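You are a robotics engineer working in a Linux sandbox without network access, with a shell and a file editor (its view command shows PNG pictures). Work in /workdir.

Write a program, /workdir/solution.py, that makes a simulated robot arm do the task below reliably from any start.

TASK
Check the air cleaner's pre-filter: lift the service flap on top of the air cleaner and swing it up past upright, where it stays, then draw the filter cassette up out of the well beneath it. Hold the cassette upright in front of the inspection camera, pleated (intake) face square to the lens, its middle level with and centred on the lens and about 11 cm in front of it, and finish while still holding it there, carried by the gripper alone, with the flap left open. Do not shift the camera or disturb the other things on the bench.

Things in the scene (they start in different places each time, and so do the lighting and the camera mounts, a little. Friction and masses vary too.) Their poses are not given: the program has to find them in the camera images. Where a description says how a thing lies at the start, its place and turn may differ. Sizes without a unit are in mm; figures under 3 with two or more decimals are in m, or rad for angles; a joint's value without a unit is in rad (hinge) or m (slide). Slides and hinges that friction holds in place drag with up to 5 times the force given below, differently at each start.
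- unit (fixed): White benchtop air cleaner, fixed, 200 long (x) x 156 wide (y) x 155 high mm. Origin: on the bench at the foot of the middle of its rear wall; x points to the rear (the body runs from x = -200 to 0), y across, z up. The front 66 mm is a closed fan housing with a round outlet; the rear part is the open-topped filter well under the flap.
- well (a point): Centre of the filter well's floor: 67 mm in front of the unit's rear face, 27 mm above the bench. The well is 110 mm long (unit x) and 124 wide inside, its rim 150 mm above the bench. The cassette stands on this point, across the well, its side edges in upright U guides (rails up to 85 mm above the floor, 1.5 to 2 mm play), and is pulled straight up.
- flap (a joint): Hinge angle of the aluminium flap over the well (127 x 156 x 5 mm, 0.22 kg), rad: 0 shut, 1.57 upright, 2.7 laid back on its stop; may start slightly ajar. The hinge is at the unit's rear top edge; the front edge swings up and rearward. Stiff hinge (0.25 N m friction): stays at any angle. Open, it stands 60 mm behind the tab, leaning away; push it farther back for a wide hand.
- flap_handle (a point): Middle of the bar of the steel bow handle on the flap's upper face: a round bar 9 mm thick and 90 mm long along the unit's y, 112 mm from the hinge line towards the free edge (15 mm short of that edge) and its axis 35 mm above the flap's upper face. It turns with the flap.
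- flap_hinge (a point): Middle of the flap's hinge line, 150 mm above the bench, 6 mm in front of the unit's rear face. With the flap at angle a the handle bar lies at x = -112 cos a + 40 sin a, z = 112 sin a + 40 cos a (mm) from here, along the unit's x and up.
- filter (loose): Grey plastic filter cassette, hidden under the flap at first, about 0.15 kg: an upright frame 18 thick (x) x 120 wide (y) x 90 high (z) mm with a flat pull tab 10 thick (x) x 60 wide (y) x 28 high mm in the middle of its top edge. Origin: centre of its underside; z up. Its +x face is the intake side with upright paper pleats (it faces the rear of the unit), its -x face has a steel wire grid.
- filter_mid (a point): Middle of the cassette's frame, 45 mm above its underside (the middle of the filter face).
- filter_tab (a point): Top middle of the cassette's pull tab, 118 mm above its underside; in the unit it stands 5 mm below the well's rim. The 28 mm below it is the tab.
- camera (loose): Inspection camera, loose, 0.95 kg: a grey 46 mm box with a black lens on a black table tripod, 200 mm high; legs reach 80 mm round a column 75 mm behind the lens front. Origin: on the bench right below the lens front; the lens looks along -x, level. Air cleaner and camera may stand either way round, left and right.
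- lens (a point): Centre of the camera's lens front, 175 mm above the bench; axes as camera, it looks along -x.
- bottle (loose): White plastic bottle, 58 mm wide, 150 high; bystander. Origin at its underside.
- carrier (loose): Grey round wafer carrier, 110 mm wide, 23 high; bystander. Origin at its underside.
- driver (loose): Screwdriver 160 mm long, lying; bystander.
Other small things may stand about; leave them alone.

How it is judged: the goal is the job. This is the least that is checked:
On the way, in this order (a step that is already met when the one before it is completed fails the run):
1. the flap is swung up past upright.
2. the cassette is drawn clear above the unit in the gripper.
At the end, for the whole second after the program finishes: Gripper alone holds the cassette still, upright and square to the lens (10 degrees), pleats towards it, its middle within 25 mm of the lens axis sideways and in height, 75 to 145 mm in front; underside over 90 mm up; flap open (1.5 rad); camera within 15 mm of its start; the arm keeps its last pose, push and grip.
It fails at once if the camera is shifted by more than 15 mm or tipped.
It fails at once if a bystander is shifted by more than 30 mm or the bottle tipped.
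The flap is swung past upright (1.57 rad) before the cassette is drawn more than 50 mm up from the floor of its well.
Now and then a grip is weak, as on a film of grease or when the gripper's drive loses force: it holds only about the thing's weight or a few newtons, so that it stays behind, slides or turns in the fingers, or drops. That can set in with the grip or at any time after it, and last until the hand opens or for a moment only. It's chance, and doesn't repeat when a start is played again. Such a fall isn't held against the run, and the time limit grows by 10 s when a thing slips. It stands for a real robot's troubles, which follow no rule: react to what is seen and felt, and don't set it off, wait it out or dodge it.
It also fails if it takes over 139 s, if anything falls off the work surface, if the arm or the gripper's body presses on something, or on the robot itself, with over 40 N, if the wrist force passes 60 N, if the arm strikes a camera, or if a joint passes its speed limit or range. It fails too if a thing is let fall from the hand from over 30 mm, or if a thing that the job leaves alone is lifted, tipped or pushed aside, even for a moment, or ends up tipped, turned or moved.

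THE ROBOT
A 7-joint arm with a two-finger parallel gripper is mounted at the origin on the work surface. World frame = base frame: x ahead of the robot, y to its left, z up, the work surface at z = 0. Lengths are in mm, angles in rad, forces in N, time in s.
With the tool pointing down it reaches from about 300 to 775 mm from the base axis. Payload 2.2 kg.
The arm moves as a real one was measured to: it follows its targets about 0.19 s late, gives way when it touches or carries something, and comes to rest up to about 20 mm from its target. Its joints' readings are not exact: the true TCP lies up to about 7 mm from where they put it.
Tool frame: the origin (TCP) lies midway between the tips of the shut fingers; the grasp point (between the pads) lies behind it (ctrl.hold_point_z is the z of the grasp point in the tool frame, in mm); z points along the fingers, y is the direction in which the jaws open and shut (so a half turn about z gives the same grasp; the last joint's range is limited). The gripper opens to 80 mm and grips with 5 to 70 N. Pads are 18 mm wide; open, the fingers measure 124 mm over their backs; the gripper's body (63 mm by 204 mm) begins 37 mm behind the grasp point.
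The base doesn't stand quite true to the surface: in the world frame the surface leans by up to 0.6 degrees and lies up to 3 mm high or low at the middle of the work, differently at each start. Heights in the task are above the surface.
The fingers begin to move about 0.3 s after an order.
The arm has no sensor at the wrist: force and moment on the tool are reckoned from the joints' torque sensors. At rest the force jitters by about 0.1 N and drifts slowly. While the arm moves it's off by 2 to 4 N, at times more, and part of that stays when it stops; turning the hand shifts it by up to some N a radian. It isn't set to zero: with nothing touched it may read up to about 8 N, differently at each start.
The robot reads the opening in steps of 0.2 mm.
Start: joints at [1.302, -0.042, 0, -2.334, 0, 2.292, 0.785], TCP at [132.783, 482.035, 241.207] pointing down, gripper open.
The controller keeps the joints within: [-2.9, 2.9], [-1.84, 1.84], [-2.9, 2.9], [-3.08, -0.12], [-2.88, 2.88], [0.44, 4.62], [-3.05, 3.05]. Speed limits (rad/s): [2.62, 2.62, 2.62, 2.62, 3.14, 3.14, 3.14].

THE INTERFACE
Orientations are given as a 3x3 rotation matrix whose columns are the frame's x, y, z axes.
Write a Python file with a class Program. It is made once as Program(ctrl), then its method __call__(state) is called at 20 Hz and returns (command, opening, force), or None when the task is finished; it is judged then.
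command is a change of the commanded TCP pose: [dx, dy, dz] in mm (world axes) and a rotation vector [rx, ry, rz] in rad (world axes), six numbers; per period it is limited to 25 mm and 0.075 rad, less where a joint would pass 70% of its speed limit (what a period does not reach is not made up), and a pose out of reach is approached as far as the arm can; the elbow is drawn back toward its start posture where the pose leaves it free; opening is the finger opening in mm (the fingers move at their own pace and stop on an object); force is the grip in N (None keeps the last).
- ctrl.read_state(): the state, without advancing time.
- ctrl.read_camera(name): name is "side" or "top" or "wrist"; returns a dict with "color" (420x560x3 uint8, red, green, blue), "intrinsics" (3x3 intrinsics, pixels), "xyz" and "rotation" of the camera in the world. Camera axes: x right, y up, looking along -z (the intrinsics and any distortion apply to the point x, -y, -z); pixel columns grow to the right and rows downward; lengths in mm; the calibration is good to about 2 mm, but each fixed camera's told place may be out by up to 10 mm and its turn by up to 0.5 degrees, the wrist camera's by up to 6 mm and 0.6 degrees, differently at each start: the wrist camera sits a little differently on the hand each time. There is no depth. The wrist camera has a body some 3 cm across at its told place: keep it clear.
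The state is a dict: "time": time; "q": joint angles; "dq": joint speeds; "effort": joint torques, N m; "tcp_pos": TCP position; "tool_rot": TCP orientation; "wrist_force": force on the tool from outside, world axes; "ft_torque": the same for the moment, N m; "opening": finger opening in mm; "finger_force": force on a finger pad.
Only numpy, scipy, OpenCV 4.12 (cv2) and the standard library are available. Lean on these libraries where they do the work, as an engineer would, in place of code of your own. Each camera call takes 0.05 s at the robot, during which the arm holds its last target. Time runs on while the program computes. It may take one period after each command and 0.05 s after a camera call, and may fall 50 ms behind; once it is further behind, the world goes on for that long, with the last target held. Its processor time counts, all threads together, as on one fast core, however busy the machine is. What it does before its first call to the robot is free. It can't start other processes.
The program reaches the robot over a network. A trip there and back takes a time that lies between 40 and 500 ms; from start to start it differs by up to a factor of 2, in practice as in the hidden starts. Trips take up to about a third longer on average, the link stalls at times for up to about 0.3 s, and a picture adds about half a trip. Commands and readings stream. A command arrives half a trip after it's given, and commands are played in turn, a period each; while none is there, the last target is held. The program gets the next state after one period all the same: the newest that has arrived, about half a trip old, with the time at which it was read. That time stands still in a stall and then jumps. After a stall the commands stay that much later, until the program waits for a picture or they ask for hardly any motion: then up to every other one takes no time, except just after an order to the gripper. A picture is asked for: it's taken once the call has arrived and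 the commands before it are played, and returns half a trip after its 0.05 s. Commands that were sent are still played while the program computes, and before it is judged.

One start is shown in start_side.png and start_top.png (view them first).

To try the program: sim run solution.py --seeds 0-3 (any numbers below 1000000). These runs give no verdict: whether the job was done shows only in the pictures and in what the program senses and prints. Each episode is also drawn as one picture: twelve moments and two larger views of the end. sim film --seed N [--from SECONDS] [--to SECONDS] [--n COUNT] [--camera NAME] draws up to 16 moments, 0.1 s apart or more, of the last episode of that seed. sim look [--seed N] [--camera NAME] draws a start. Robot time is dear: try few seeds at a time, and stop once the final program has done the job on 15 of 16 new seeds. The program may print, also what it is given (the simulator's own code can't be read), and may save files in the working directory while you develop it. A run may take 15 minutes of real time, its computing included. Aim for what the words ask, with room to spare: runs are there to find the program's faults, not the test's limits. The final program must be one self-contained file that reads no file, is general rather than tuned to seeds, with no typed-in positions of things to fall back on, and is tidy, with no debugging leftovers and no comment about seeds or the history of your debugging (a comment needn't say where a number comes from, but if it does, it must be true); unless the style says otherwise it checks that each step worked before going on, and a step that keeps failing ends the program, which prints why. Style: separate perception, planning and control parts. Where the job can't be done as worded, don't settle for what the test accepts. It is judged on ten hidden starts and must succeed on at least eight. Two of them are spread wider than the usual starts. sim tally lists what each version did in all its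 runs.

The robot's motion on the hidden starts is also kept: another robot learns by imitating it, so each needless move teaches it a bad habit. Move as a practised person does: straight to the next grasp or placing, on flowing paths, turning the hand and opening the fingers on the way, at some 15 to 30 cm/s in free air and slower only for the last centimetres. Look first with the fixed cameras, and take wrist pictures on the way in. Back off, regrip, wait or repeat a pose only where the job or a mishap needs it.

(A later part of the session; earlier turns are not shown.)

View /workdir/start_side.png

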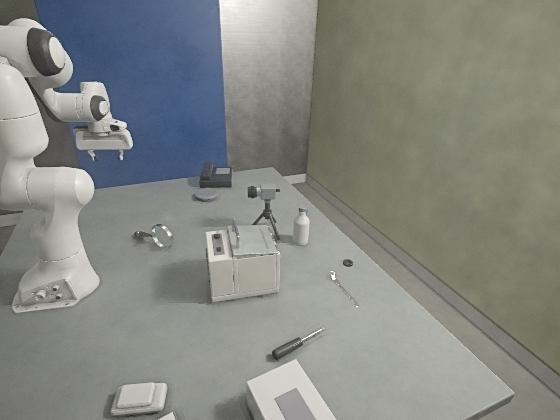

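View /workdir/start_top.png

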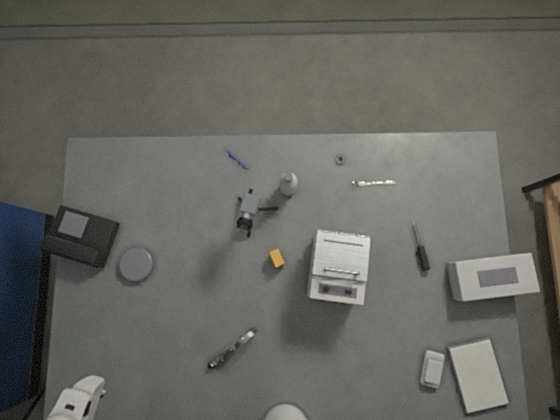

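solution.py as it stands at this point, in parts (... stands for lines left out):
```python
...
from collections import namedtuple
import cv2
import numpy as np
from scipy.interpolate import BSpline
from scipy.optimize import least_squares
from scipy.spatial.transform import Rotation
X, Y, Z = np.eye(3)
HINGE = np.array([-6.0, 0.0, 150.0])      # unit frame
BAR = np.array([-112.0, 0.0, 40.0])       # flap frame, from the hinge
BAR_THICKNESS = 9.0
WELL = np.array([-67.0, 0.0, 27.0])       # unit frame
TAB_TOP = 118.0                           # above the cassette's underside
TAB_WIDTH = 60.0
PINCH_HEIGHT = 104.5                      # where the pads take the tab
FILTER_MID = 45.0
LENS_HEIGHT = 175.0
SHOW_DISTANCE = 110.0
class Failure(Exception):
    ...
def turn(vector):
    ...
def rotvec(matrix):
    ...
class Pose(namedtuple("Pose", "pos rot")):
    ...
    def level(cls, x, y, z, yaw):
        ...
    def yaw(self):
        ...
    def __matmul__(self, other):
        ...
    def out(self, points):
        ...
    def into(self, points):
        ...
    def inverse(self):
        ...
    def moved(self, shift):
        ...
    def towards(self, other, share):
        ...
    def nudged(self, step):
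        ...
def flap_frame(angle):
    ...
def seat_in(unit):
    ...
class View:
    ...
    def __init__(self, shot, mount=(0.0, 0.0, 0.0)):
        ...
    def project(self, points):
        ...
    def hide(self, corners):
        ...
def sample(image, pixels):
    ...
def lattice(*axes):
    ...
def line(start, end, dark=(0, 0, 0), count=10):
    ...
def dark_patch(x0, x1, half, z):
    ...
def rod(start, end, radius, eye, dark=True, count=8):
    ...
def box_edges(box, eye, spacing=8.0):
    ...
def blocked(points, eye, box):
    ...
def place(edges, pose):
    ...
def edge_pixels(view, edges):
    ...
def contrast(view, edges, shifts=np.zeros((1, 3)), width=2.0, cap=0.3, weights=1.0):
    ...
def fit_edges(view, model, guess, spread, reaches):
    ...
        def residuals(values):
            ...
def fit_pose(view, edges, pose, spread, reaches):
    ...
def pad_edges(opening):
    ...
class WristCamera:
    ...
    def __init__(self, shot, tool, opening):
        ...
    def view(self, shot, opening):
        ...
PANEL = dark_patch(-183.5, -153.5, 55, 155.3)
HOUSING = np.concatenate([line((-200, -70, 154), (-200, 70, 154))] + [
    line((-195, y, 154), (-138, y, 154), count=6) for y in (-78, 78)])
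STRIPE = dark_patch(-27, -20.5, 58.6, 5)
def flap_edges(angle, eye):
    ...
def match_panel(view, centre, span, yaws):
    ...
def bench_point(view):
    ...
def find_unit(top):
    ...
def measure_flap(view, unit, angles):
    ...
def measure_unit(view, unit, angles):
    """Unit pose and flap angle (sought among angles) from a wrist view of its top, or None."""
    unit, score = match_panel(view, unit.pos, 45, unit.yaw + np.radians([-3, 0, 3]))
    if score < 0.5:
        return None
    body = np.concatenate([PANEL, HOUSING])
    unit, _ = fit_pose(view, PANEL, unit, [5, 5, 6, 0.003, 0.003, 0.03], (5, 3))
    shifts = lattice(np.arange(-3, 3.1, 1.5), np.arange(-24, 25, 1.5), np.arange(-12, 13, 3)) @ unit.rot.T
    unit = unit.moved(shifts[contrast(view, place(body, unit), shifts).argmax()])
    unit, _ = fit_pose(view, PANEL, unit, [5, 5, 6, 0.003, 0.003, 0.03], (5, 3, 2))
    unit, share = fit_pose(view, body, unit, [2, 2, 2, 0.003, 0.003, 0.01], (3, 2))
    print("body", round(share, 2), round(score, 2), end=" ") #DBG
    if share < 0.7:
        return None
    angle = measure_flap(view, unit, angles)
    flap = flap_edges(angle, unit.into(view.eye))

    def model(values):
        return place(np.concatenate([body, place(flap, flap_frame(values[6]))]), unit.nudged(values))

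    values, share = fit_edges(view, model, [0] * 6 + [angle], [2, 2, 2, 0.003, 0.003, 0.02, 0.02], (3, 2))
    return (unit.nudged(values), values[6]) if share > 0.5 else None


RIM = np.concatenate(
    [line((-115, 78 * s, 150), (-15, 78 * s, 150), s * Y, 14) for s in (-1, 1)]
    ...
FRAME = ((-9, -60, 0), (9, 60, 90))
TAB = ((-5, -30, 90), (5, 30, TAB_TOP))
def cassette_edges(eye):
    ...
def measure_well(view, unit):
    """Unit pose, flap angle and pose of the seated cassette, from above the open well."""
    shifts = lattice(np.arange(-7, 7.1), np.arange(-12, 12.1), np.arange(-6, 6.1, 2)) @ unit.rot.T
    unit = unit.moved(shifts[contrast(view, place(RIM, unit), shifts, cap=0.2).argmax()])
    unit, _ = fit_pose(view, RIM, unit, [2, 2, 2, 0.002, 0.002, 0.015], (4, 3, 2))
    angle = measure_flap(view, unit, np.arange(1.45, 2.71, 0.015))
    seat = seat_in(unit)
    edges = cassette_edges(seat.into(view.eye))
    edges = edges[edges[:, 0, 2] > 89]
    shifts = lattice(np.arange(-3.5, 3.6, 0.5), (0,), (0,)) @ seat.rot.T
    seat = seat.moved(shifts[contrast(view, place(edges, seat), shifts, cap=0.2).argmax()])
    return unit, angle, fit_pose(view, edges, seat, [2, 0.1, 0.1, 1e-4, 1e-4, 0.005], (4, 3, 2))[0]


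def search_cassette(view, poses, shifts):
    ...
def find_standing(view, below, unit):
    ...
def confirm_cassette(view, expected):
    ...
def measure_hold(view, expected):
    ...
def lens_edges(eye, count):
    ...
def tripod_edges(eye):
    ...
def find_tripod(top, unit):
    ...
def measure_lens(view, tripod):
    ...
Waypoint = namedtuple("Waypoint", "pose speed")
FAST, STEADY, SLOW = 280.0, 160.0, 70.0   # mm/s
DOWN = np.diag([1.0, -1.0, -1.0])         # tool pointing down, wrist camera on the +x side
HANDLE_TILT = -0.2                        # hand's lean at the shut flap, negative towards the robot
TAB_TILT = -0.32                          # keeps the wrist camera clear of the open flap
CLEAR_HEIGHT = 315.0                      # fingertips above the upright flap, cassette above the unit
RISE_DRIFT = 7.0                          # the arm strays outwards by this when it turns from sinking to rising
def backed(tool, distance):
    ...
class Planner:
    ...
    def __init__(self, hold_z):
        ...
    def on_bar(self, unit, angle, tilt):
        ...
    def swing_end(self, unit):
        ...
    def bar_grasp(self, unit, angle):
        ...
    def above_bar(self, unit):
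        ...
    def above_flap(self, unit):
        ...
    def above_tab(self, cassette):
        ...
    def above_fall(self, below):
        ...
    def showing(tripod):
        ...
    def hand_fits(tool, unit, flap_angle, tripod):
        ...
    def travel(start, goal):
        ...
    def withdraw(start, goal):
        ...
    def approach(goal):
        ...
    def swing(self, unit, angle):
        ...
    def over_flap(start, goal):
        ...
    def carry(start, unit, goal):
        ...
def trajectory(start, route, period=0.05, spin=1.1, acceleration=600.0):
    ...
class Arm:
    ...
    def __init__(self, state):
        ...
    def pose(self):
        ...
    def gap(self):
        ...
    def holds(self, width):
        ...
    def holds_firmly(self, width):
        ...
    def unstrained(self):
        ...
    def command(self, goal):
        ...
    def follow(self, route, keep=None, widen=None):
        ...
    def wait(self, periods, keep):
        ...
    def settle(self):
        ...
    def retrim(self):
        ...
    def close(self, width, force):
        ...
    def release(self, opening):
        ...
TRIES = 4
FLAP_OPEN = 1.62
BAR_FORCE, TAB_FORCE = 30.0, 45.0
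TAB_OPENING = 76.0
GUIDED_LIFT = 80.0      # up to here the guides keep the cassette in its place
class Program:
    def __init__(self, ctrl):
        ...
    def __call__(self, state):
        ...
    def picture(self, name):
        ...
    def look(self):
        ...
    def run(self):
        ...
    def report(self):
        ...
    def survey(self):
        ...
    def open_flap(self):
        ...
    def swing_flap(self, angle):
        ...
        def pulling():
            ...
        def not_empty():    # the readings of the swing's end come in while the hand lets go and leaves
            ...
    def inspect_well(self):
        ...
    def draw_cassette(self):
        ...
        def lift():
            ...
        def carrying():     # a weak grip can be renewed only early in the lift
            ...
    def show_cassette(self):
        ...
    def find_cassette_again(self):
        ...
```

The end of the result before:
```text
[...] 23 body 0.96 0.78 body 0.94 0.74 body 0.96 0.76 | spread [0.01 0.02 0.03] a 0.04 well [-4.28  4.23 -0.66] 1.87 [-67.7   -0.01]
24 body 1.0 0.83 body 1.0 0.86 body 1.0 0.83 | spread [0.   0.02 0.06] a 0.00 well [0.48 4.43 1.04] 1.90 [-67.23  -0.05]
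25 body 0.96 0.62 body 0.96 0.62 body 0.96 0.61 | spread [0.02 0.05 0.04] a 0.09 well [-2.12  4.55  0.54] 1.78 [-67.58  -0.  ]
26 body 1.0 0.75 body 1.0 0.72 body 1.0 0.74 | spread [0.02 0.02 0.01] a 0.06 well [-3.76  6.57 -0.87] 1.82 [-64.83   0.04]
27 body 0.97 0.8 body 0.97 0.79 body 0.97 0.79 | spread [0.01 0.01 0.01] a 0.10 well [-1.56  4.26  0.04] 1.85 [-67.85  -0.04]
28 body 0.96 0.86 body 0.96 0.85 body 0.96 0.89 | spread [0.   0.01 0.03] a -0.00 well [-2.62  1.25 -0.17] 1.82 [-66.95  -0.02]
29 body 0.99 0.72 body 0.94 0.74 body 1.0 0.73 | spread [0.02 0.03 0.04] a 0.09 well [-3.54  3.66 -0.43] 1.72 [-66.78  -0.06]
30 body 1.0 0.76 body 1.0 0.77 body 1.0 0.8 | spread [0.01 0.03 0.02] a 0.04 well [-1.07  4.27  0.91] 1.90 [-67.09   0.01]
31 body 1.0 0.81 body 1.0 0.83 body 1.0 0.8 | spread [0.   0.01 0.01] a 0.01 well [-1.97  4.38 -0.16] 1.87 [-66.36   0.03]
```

```bash
cd /workdir; python3 - <<'E'
s=open('solution.py').read()
def rep(a,b):
    global s
    assert a in s,a
    s=s.replace(a,b)
rep("lattice(np.arange(-3.5, 3.6, 0.5), (0,), (0,))","lattice(np.arange(-2, 2.1, 0.5), (0,), (0,))")
rep("seat, [2, 0.1, 0.1, 1e-4, 1e-4, 0.005], (4, 3, 2)","seat, [0.5, 0.1, 0.1, 1e-4, 1e-4, 0.005], (2,)")
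rep('''    unit, score = match_panel(view, unit.pos, 45, unit.yaw + np.radians([-3, 0, 3]))
    if score < 0.5:
        return None
''','''    unit, _ = match_panel(view, unit.pos, 45, unit.yaw + np.radians([-3, 0, 3]))
''')
s=''.join(l for l in s.splitlines(True) if '#DBG' not in l)
open('solution.py','w').write(s)
E
awk 'length>120' solution.py; sed -n 1,440p solution.py
```

```text
"""Open the air cleaner's flap, draw the filter cassette and show it to the inspection camera.

Perception fits edge models of the things to the pictures, planning turns their poses into
waypoints, control streams those to the arm, and Program runs and checks the steps.
Lengths are in mm, angles in rad.
"""
from collections import namedtuple

import cv2
import numpy as np
from scipy.interpolate import BSpline
from scipy.optimize import least_squares
from scipy.spatial.transform import Rotation

X, Y, Z = np.eye(3)

HINGE = np.array([-6.0, 0.0, 150.0])      # unit frame
BAR = np.array([-112.0, 0.0, 40.0])       # flap frame, from the hinge
BAR_THICKNESS = 9.0
WELL = np.array([-67.0, 0.0, 27.0])       # unit frame
TAB_TOP = 118.0                           # above the cassette's underside
TAB_WIDTH = 60.0
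PINCH_HEIGHT = 104.5                      # where the pads take the tab
FILTER_MID = 45.0
LENS_HEIGHT = 175.0
SHOW_DISTANCE = 110.0


class Failure(Exception):
    """A step cannot be completed."""


def turn(vector):
    return Rotation.from_rotvec(vector).as_matrix()


def rotvec(matrix):
    return Rotation.from_matrix(matrix).as_rotvec()


class Pose(namedtuple("Pose", "pos rot")):
    """A rigid frame."""

    @classmethod
    def level(cls, x, y, z, yaw):
        return cls(np.array([x, y, z], float), turn(yaw * Z))

    @property
    def yaw(self):
        return np.arctan2(self.rot[1, 0], self.rot[0, 0])

    def __matmul__(self, other):
        return Pose(self.out(other.pos), self.rot @ other.rot)

    def out(self, points):
        return np.asarray(points, float) @ self.rot.T + self.pos

    def into(self, points):
        return (np.asarray(points, float) - self.pos) @ self.rot

    def inverse(self):
        return Pose(self.into(np.zeros(3)), self.rot.T)

    def moved(self, shift):
        return Pose(self.pos + shift, self.rot)

    def towards(self, other, share):
        return Pose(self.pos + share * (other.pos - self.pos),
                    turn(share * rotvec(other.rot @ self.rot.T)) @ self.rot)

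    def nudged(self, step):
        """Shifted by step[:3] and turned by step[3:6], both in its own axes."""
        return self @ Pose(np.asarray(step[:3], float), turn(step[3:6]))


def flap_frame(angle):
    return Pose(HINGE, turn(angle * Y))


def seat_in(unit):
    """The pose of the cassette when it stands in its guides."""
    return Pose(unit.out(WELL), unit.rot)


# ------------------------------------------------------------------ perception: tools

class View:
    """A picture with its camera; mount is a correction of the camera's place in its own axes."""

    def __init__(self, shot, mount=(0.0, 0.0, 0.0)):
        self.intrinsics = shot["intrinsics"]
        self.camera = Pose(shot["xyz"] + shot["rotation"] @ mount, shot["rotation"])
        self.eye = self.camera.pos
        self.color = shot["color"]
        brightest = self.color.max(axis=2).astype(np.float32)
        self.tone = np.log(cv2.GaussianBlur(brightest, (0, 0), 0.8) + 20)
        self.clear = np.zeros_like(self.tone)
        self.clear[4:-4, 4:-4] = 1

    def project(self, points):
        p = self.camera.into(points)
        depth = np.maximum(-p[..., 2:], 1.0)
        return self.intrinsics[:2, 2] + np.diag(self.intrinsics)[:2] * p[..., :2] * [1, -1] / depth

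    def hide(self, corners):
        """Leave out of all fits what lies behind the convex body with these corners."""
        pixels = np.clip(self.project(corners), -3000, 3000).astype(np.int32)
        cv2.fillConvexPoly(self.clear, cv2.convexHull(pixels), 0)


def sample(image, pixels):
    grid = pixels.astype(np.float32).reshape(-1, pixels.shape[-2], 2)
    values = cv2.remap(image, grid, None, cv2.INTER_LINEAR, borderMode=cv2.BORDER_REPLICATE)
    return values.reshape(pixels.shape[:-1])


def lattice(*axes):
    return np.stack(np.meshgrid(*axes, indexing="ij"), -1).reshape(-1, len(axes)).astype(float)


# An edge model is an n x 3 x 3 array: for each sample its point, the edge's direction and
# a direction to the darker side (zero where either side may be the darker).

def line(start, end, dark=(0, 0, 0), count=10):
    start, end = np.array(start, float), np.array(end, float)
    edges = np.empty((count, 3, 3))
    edges[:, 0] = start + np.outer((np.arange(count) + 0.5) / count, end - start)
    edges[:, 1] = (end - start) / np.linalg.norm(end - start)
    edges[:, 2] = dark
    return edges


def dark_patch(x0, x1, half, z):
    return np.concatenate([
        line((x0, -half, z), (x0, half, z), X, 14), line((x1, -half, z), (x1, half, z), -X, 14),
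        line((x0, -half, z), (x1, -half, z), Y, 10), line((x0, half, z), (x1, half, z), -Y, 10)])


def rod(start, end, radius, eye, dark=True, count=8):
    """The two sides of a cylinder as seen from eye."""
    start, end = np.array(start, float), np.array(end, float)
    side = np.cross(end - start, eye - start)
    side /= np.linalg.norm(side)
    return np.concatenate([line(start + s * radius * side, end + s * radius * side,
                                -s * side * dark, count) for s in (1, -1)])


def box_edges(box, eye, spacing=8.0):
    """Edges of a box (low corner, high corner) that face eye."""
    box = np.array(box, float)
    facing = np.array([eye < box[0], eye > box[1]])
    parts = [np.empty((0, 3, 3))]
    for along, a, b in ((0, 1, 2), (1, 2, 0), (2, 0, 1)):
        for i, j in ((0, 0), (0, 1), (1, 0), (1, 1)):
            if facing[i, a] or facing[j, b]:
                ends = box.copy()
                ends[:, a], ends[:, b] = box[i, a], box[j, b]
                parts.append(line(*ends, count=max(3, int(np.ptp(box[:, along]) / spacing))))
    return np.concatenate(parts)


def blocked(points, eye, box):
    """Whether the box (low corner, high corner) lies between each point and eye."""
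    crossings = (np.array(box, float)[:, None] - points) / (eye - points + 1e-9)
    enter, leave = crossings.min(axis=0).max(axis=1), crossings.max(axis=0).min(axis=1)
    return (enter < leave - 1e-4) & (leave > 1e-4) & (enter < 1)


def place(edges, pose):
    placed = edges @ pose.rot.T
    placed[:, 0] += pose.pos
    return placed


def edge_pixels(view, edges):
    """Each sample's pixel, its image normal (to the dark side) and whether that side is known."""
    pixels = view.project(edges[:, 0])
    along = view.project(edges[:, 0] + edges[:, 1]) - pixels
    normals = along[:, ::-1] * [1, -1] / (np.linalg.norm(along, axis=1, keepdims=True) + 1e-9)
    side = np.sign(((view.project(edges[:, 0] + edges[:, 2]) - pixels) * normals).sum(axis=1))
    return pixels, normals * np.where(side == 0, 1, side)[:, None], side != 0


def contrast(view, edges, shifts=np.zeros((1, 3)), width=2.0, cap=0.3, weights=1.0):
    """Mean step in brightness across the model's edges, for each shift of the model."""
    _, normals, signed = edge_pixels(view, edges)
    pixels = view.project(edges[:, 0] + shifts[:, None])
    step = sample(view.tone, pixels - width * normals) - sample(view.tone, pixels + width * normals)
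    step = np.where(signed, step, np.abs(step))
    return (np.clip(step, -cap, cap) * sample(view.clear, pixels) * weights).mean(axis=1)


def fit_edges(view, model, guess, spread, reaches):
    """Fit model(parameters) to the picture; also gives the share of visible samples that fit."""
    guess, spread = np.array(guess, float), np.array(spread, float)
    best = guess
    for reach in reaches:
        pixels, normals, signed = edge_pixels(view, model(best))
        offsets = np.arange(-reach - 1, reach + 1.1, 0.25)
        profile = sample(view.tone, pixels[:, None] + offsets[:, None] * normals[:, None])
        steps, offsets = profile[:, :-8] - profile[:, 8:], offsets[4:-4]
        steps = np.where(signed[:, None], steps, np.abs(steps))
        peak = (steps * (1 - 0.5 * (offsets / reach) ** 2)).argmax(axis=1)
        visible = sample(view.clear, pixels) > 0.99
        weight = np.clip(steps[np.arange(len(peak)), peak] / 0.06, 0, 1) * visible
        found = pixels + offsets[peak, None] * normals

        def residuals(values):
            gaps = ((view.project(model(values)[:, 0]) - found) * normals).sum(axis=1)
            robust = reach / 5 * np.arctan(5 * gaps / reach)
            return np.r_[weight * robust, 0.5 * (values - guess) / spread]

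        best = least_squares(residuals, best, x_scale=spread, max_nfev=6).x
    gaps = ((view.project(model(best)[:, 0]) - found) * normals).sum(axis=1)
    fitting = (weight > 0.5) & (np.abs(gaps) < 1.2)
    return best, fitting.sum() / max(visible.sum(), 0.3 * len(visible))


def fit_pose(view, edges, pose, spread, reaches):
    """Fit a rigid model; spread is the doubt in the pose (three shifts, three turns)."""
    step, share = fit_edges(view, lambda s: place(edges, pose.nudged(s)), np.zeros(6), spread, reaches)
    return pose.nudged(step), share


# ------------------------------------------------------------------ perception: the things

def pad_edges(opening):
    """Outline of the two black finger pads from the wrist camera, in the tool frame."""
    parts = []
    for s in (-1, 1):
        y = s * opening / 2
        parts += [line((5.7, y + s, 0), (5.7, y + 7 * s, 0), -X, 8),
                  line((-8.8, y + s, -17.6), (-8.8, y + 6 * s, -17.6), X, 8),
                  line((-8.8, y, -17), (-8.8, y, -13.5), s * Y, 4),
                  line((2.7, y, 0), (5.7, y, 0), s * Y, 3),
                  line((-5, y, 0), (-1, y, 0), s * Y, 4)]
    return np.concatenate(parts)


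class WristCamera:
    """The wrist camera, its place on the hand corrected by where it sees the finger pads."""

    def __init__(self, shot, tool, opening):
        view, pads = View(shot), pad_edges(opening)
        shifts = lattice(*[np.arange(-8, 8.1, 0.8)] * 3)
        start = tool.moved(shifts[contrast(view, place(pads, tool), shifts).argmax()])
        seen, share = fit_pose(view, pads, start, [3, 3, 3, 1e-4, 1e-4, 0.01], (4, 3, 2))
        if share < 0.6:
            raise Failure("the finger pads are not seen in the wrist camera")
        self.mount = (tool.pos - seen.pos) @ view.camera.rot
        self.tool_from_camera = View(shot, self.mount).camera.inverse() @ tool

    def view(self, shot, opening):
        """The corrected view with the hand masked out, and the tool's pose when it was taken."""
        view = View(shot, self.mount)
        tool = view.camera @ self.tool_from_camera
        for s in (-1, 1):
            tip = lattice((-10, 8), s * (opening / 2 + np.array([-1, 14])), (1, -19))
            root = lattice((-11, 12), s * (opening / 2 + np.array([5, 28])), (-48,))
            view.hide(tool.out(np.vstack([tip, root])))
        view.hide(tool.out(lattice((-30, 20), (-100, 100), (-46, -60))))
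        return view, tool


PANEL = dark_patch(-183.5, -153.5, 55, 155.3)
HOUSING = np.concatenate([line((-200, -70, 154), (-200, 70, 154))] + [
    line((-195, y, 154), (-138, y, 154), count=6) for y in (-78, 78)])
STRIPE = dark_patch(-27, -20.5, 58.6, 5)


def flap_edges(angle, eye):
    """The flap in its own frame, as seen from eye (in the unit frame)."""
    eye = flap_frame(angle).into(eye)
    face = 5.0 if eye[2] > 2.5 else 0.0
    parts = [line((-125, y, face), (-10, y, face), count=30) for y in (-78, 78)]
    parts.append(line((-127, -74, face), (-127, 74, face), count=14))
    if face:
        parts += [STRIPE, rod(BAR - 40 * Y, BAR + 40 * Y, BAR_THICKNESS / 2, eye, False, 10)]
    return np.concatenate(parts)


def match_panel(view, centre, span, yaws):
    """Pose of the unit by matching its control panel in the plane of its top, and the score."""
    cell = 3.0
    xs, ys = np.arange(-212, -130, cell), np.arange(-78, 79, cell)
    template = np.zeros((len(xs), len(ys)), np.float32)
    for x0, x1, y0, y1, shade in ((-220, -200, -90, 90, 0.5), (-200, -134, -90, 90, 1.0),
                                  (-134, 0, -90, 90, 0.8), (-183.5, -153.5, -55, 55, 0.45),
                                  (-177, -159, 23, 42, 0.1), (-174, -162, -42, -24, 0.1)):
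        cover = np.outer(np.clip(np.minimum(xs - x0, x1 - xs) / cell + 0.5, 0, 1),
                         np.clip(np.minimum(ys - y0, y1 - ys) / cell + 0.5, 0, 1))
        template += cover * (shade - template)
    gx, gy = np.arange(xs[0] - span, xs[-1] + span, cell), np.arange(ys[0] - span, ys[-1] + span, cell)
    plane = lattice(gx, gy, (155,)).reshape(len(gx), len(gy), 3)
    tone = np.where(view.clear > 0, view.tone, np.median(view.tone))
    best = (None, -1.0)
    for yaw in yaws:
        frame = Pose.level(*centre, yaw)
        scores = cv2.matchTemplate(sample(tone, view.project(frame.out(plane))), template,
                                   cv2.TM_CCOEFF_NORMED)
        _, score, _, (j, i) = cv2.minMaxLoc(scores)
        if score > best[1]:
            best = (Pose(frame.out((gx[i] - xs[0], gy[j] - ys[0], 0)), frame.rot), score)
    return best


def bench_point(view):
    """Where the middle of the picture meets the bench."""
    axis = view.camera.rot[:, 2]
    return view.eye - axis * view.eye[2] / axis[2]


def find_unit(top):
    unit, score = match_panel(top, bench_point(top), 450, np.radians(np.arange(-48, 49, 6)))
    if score < 0.6:
        raise Failure("the air cleaner is not found in the top view")
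    edges = np.concatenate([PANEL, place(STRIPE, flap_frame(0.05))])
    return fit_pose(top, edges, unit, [5, 5, 0.01, 1e-4, 1e-4, 0.05], (3, 2, 2))[0]


def measure_flap(view, unit, angles):
    """The best of the angles; edges count by how far they move in the picture as the flap turns."""
    eye, scores = unit.into(view.eye), []
    for angle in angles:
        edges, frame = flap_edges(angle, eye), unit @ flap_frame(angle)
        pixels, normals, _ = edge_pixels(view, place(edges, frame))
        moved = view.project(frame.nudged([0, 0, 0, 0, 0.05, 0]).out(edges[:, 0])) - pixels
        weights = np.minimum(np.abs((moved * normals).sum(axis=1)), 3.0) * sample(view.clear, pixels)
        weights /= max(weights.mean(), 0.3)
        scores.append(contrast(view, place(edges, frame), width=1.5, cap=0.12, weights=weights)[0])
    return angles[np.argmax(scores)]


def measure_unit(view, unit, angles):
    """Unit pose and flap angle (sought among angles) from a wrist view of its top, or None."""
    unit, _ = match_panel(view, unit.pos, 45, unit.yaw + np.radians([-3, 0, 3]))
    body = np.concatenate([PANEL, HOUSING])
    unit, _ = fit_pose(view, PANEL, unit, [5, 5, 6, 0.003, 0.003, 0.03], (5, 3))
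    shifts = lattice(np.arange(-3, 3.1, 1.5), np.arange(-24, 25, 1.5), np.arange(-12, 13, 3)) @ unit.rot.T
    unit = unit.moved(shifts[contrast(view, place(body, unit), shifts).argmax()])
    unit, _ = fit_pose(view, PANEL, unit, [5, 5, 6, 0.003, 0.003, 0.03], (5, 3, 2))
    unit, share = fit_pose(view, body, unit, [2, 2, 2, 0.003, 0.003, 0.01], (3, 2))
    if share < 0.7:
        return None
    angle = measure_flap(view, unit, angles)
    flap = flap_edges(angle, unit.into(view.eye))

    def model(values):
        return place(np.concatenate([body, place(flap, flap_frame(values[6]))]), unit.nudged(values))

    values, share = fit_edges(view, model, [0] * 6 + [angle], [2, 2, 2, 0.003, 0.003, 0.02, 0.02], (3, 2))
    return (unit.nudged(values), values[6]) if share > 0.5 else None


RIM = np.concatenate(
    [line((-115, 78 * s, 150), (-15, 78 * s, 150), s * Y, 14) for s in (-1, 1)]
    + [line((-115, 62 * s, 150), (-15, 62 * s, 150), count=14) for s in (-1, 1)]
    + [line((-122, -58, 150), (-122, 58, 150), X, 24)])
FRAME = ((-9, -60, 0), (9, 60, 90))
TAB = ((-5, -30, 90), (5, 30, TAB_TOP))


def cassette_edges(eye):
    """The cassette as seen from eye, both in its frame."""
    frame, tab = box_edges(FRAME, eye), box_edges(TAB, eye, 4.0)
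    tab = tab[(tab[:, 0, 2] > 90.5) & ~blocked(tab[:, 0], eye, FRAME)]
    parts = [frame[~blocked(frame[:, 0], eye, TAB)], tab]
    if abs(eye[0]) > 25:
        x = 9 * np.sign(eye[0])
        parts += [line((x, y, 10), (x, y, 80), count=8) for y in (-50, 50)]
        parts += [line((x, -50, z), (x, 50, z)) for z in (10, 80)]
    return np.concatenate(parts)


def measure_well(view, unit):
    """Unit pose, flap angle and pose of the seated cassette, from above the open well."""
    shifts = lattice(np.arange(-7, 7.1), np.arange(-12, 12.1), np.arange(-6, 6.1, 2)) @ unit.rot.T
    unit = unit.moved(shifts[contrast(view, place(RIM, unit), shifts, cap=0.2).argmax()])
    unit, _ = fit_pose(view, RIM, unit, [2, 2, 2, 0.002, 0.002, 0.015], (4, 3, 2))
    angle = measure_flap(view, unit, np.arange(1.45, 2.71, 0.015))
    seat = seat_in(unit)
    edges = cassette_edges(seat.into(view.eye))
    edges = edges[edges[:, 0, 2] > 89]
    shifts = lattice(np.arange(-2, 2.1, 0.5), (0,), (0,)) @ seat.rot.T
    seat = seat.moved(shifts[contrast(view, place(edges, seat), shifts, cap=0.2).argmax()])
    return unit, angle, fit_pose(view, edges, seat, [0.5, 0.1, 0.1, 1e-4, 1e-4, 0.005], (2,))[0]


def search_cassette(view, poses, shifts):
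    """The best fit of an upright cassette among the poses and shifts of them, or None."""
    found = []
    for pose in poses:
        scores = contrast(view, place(cassette_edges(pose.into(view.eye)), pose), shifts, cap=0.12)
        found.append((scores.max(), pose.moved(shifts[scores.argmax()])))
    fits = []
    for _, pose in sorted(found, key=lambda item: -item[0])[:8]:
        edges = cassette_edges(pose.into(view.eye))
        pose, share = fit_pose(view, edges, pose, [3, 3, 3, 0.01, 0.01, 0.04], (5, 3, 2))
        fits.append((share * contrast(view, place(edges, pose), width=1.5, cap=0.12)[0], share, pose))
    _, share, pose = max(fits, key=lambda fit: fit[0])
    return pose if share > 0.68 else None


def find_standing(view, below, unit):
    """A fallen cassette that stands on the bench somewhere near the pose below, or None."""
    view.hide(unit.out(lattice((-205, 5), (-83, 83), (0, 160))))
    poses = [below.nudged([0, y, 0, 0, 0, yaw])
             for y, yaw in lattice(np.arange(-160, 161, 80), np.arange(-0.5, 0.51, 0.07))]
    return search_cassette(view, poses, lattice(np.arange(-48, 49, 3), np.arange(-40, 41, 4), (0,)) @ below.rot.T)


def confirm_cassette(view, expected):
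    """The upright cassette within a few millimetres of where it is expected, or None."""
    poses = [expected.nudged([0, 0, 0, 0, 0, yaw]) for yaw in (-0.04, 0, 0.04)]
    return search_cassette(view, poses, lattice(np.arange(-6, 6.1), np.arange(-8, 8.1, 2), np.arange(-6, 7, 3)))


def measure_hold(view, expected):
    """The cassette in the fingers, where it may have slid, or None."""
    pinch = Pose(PINCH_HEIGHT * Z, np.eye(3))
    edges = place(cassette_edges(expected.into(view.eye)), pinch.inverse())
    across, slides = np.arange(-8, 8.1), np.array([2, -2, -6, -11])
    poses = [expected @ pinch.nudged([0, 0, 0, 0, swing, yaw])
             for swing, yaw in lattice((-0.03, 0, 0.03), (-0.025, 0, 0.025))]
    shifts = lattice(across, (0,), slides) @ expected.rot.T
    scores = np.array([contrast(view, place(edges, pose), shifts, 1.5, 0.15) for pose in poses])
    fits = []
    for k, slide in enumerate(slides):
        i, j = np.unravel_index(scores[:, k::len(slides)].argmax(), (len(poses), len(across)))
        start = poses[i].moved(shifts[j * len(slides) + k])
        pose, share = fit_pose(view, edges, start, [2, 0.5, 2, 0.01, 0.01, 0.02], (4, 2))
        fits.append((share - 0.01 * abs(slide), pose, share))
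    _, pose, share = max(fits, key=lambda fit: fit[0])
    return pose @ pinch.inverse() if share > 0.6 else None


def lens_edges(eye, count):
    """Outline of the inspection camera's black lens as seen from eye, both in the tripod's frame."""
    lens = LENS_HEIGHT * Z
    parts = [rod(lens + X, lens + 11 * X, 21, eye, count=count),
```

```bash
cd /workdir; python3 - <<'E'
s=open('solution.py').read()
s=s.replace('''        self.color = shot["color"]
        brightest = self.color.max''','''        brightest = shot["color"].max''')
open('solution.py','w').write(s)
E
sim run solution.py --seeds 100-107 | grep -v drawn
```

```text
seed 100: ran (22.99 s, 0.39 s of it while the program computed)
  peaks (forces smoothed over 0.04 s; joint_speed as a share of its limit): {'wrist_N': 14.46, 'joint_speed': 0.57}
  printed:
    Done: flap at 1.94 rad; cassette 113 mm before the lens, 4 mm aside, 0 mm up, 1.4 degrees off square, held with 45 N.
seed 101: ran (22.47 s, 0.32 s of it while the program computed)
  peaks (forces smoothed over 0.04 s; joint_speed as a share of its limit): {'wrist_N': 13.18, 'joint_speed': 0.4}
  printed:
    Done: flap at 1.90 rad; cassette 109 mm before the lens, 0 mm aside, -0 mm up, 0.2 degrees off square, held with 45 N.
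seed 102: ran (22.91 s, 0.43 s of it while the program computed)
  peaks (forces smoothed over 0.04 s; joint_speed as a share of its limit): {'wrist_N': 11.93, 'joint_speed': 0.57}
  printed:
    Done: flap at 1.87 rad; cassette 109 mm before the lens, -1 mm aside, 0 mm up, 0.1 degrees off square, held with 45 N.
seed 103: ran (23.38 s, 0.41 s of it while the program computed)
  peaks (forces smoothed over 0.04 s; joint_speed as a share of its limit): {'wrist_N': 10.14, 'joint_speed': 0.43}
  printed:
    Done: flap at 1.94 rad; cassette 113 mm before the lens, -3 mm aside, -2 mm up, 0.5 degrees off square, held with 45 N.
seed 104: ran (21.62 s, 0.54 s of it while the program computed)
  peaks (forces smoothed over 0.04 s; joint_speed as a share of its limit): {'wrist_N': 13.93, 'joint_speed': 0.56}
  printed:
    Done: flap at 1.84 rad; cassette 109 mm before the lens, 1 mm aside, 1 mm up, 0.1 degrees off square, held with 45 N.
seed 105: ran (22.07 s, 0.49 s of it while the program computed)
  peaks (forces smoothed over 0.04 s; joint_speed as a share of its limit): {'wrist_N': 16.16, 'joint_speed': 0.53}
  printed:
    Done: flap at 1.85 rad; cassette 110 mm before the lens, 1 mm aside, -0 mm up, 0.0 degrees off square, held with 45 N.
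seed 106: ran (24.19 s, 0.57 s of it while the program computed)
  peaks (forces smoothed over 0.04 s; joint_speed as a share of its limit): {'wrist_N': 11.99, 'joint_speed': 0.44}
  printed:
    Done: flap at 1.82 rad; cassette 110 mm before the lens, -2 mm aside, -1 mm up, 0.1 degrees off square, held with 45 N.
seed 107: ran (21.23 s, 0.53 s of it while the program computed)
  peaks (forces smoothed over 0.04 s; joint_speed as a share of its limit): {'wrist_N': 13.41, 'joint_speed': 0.53}
  printed:
    Done: flap at 1.88 rad; cassette 113 mm before the lens, 4 mm aside, -2 mm up, 0.2 degrees off square, held with 45 N.
8 run
```

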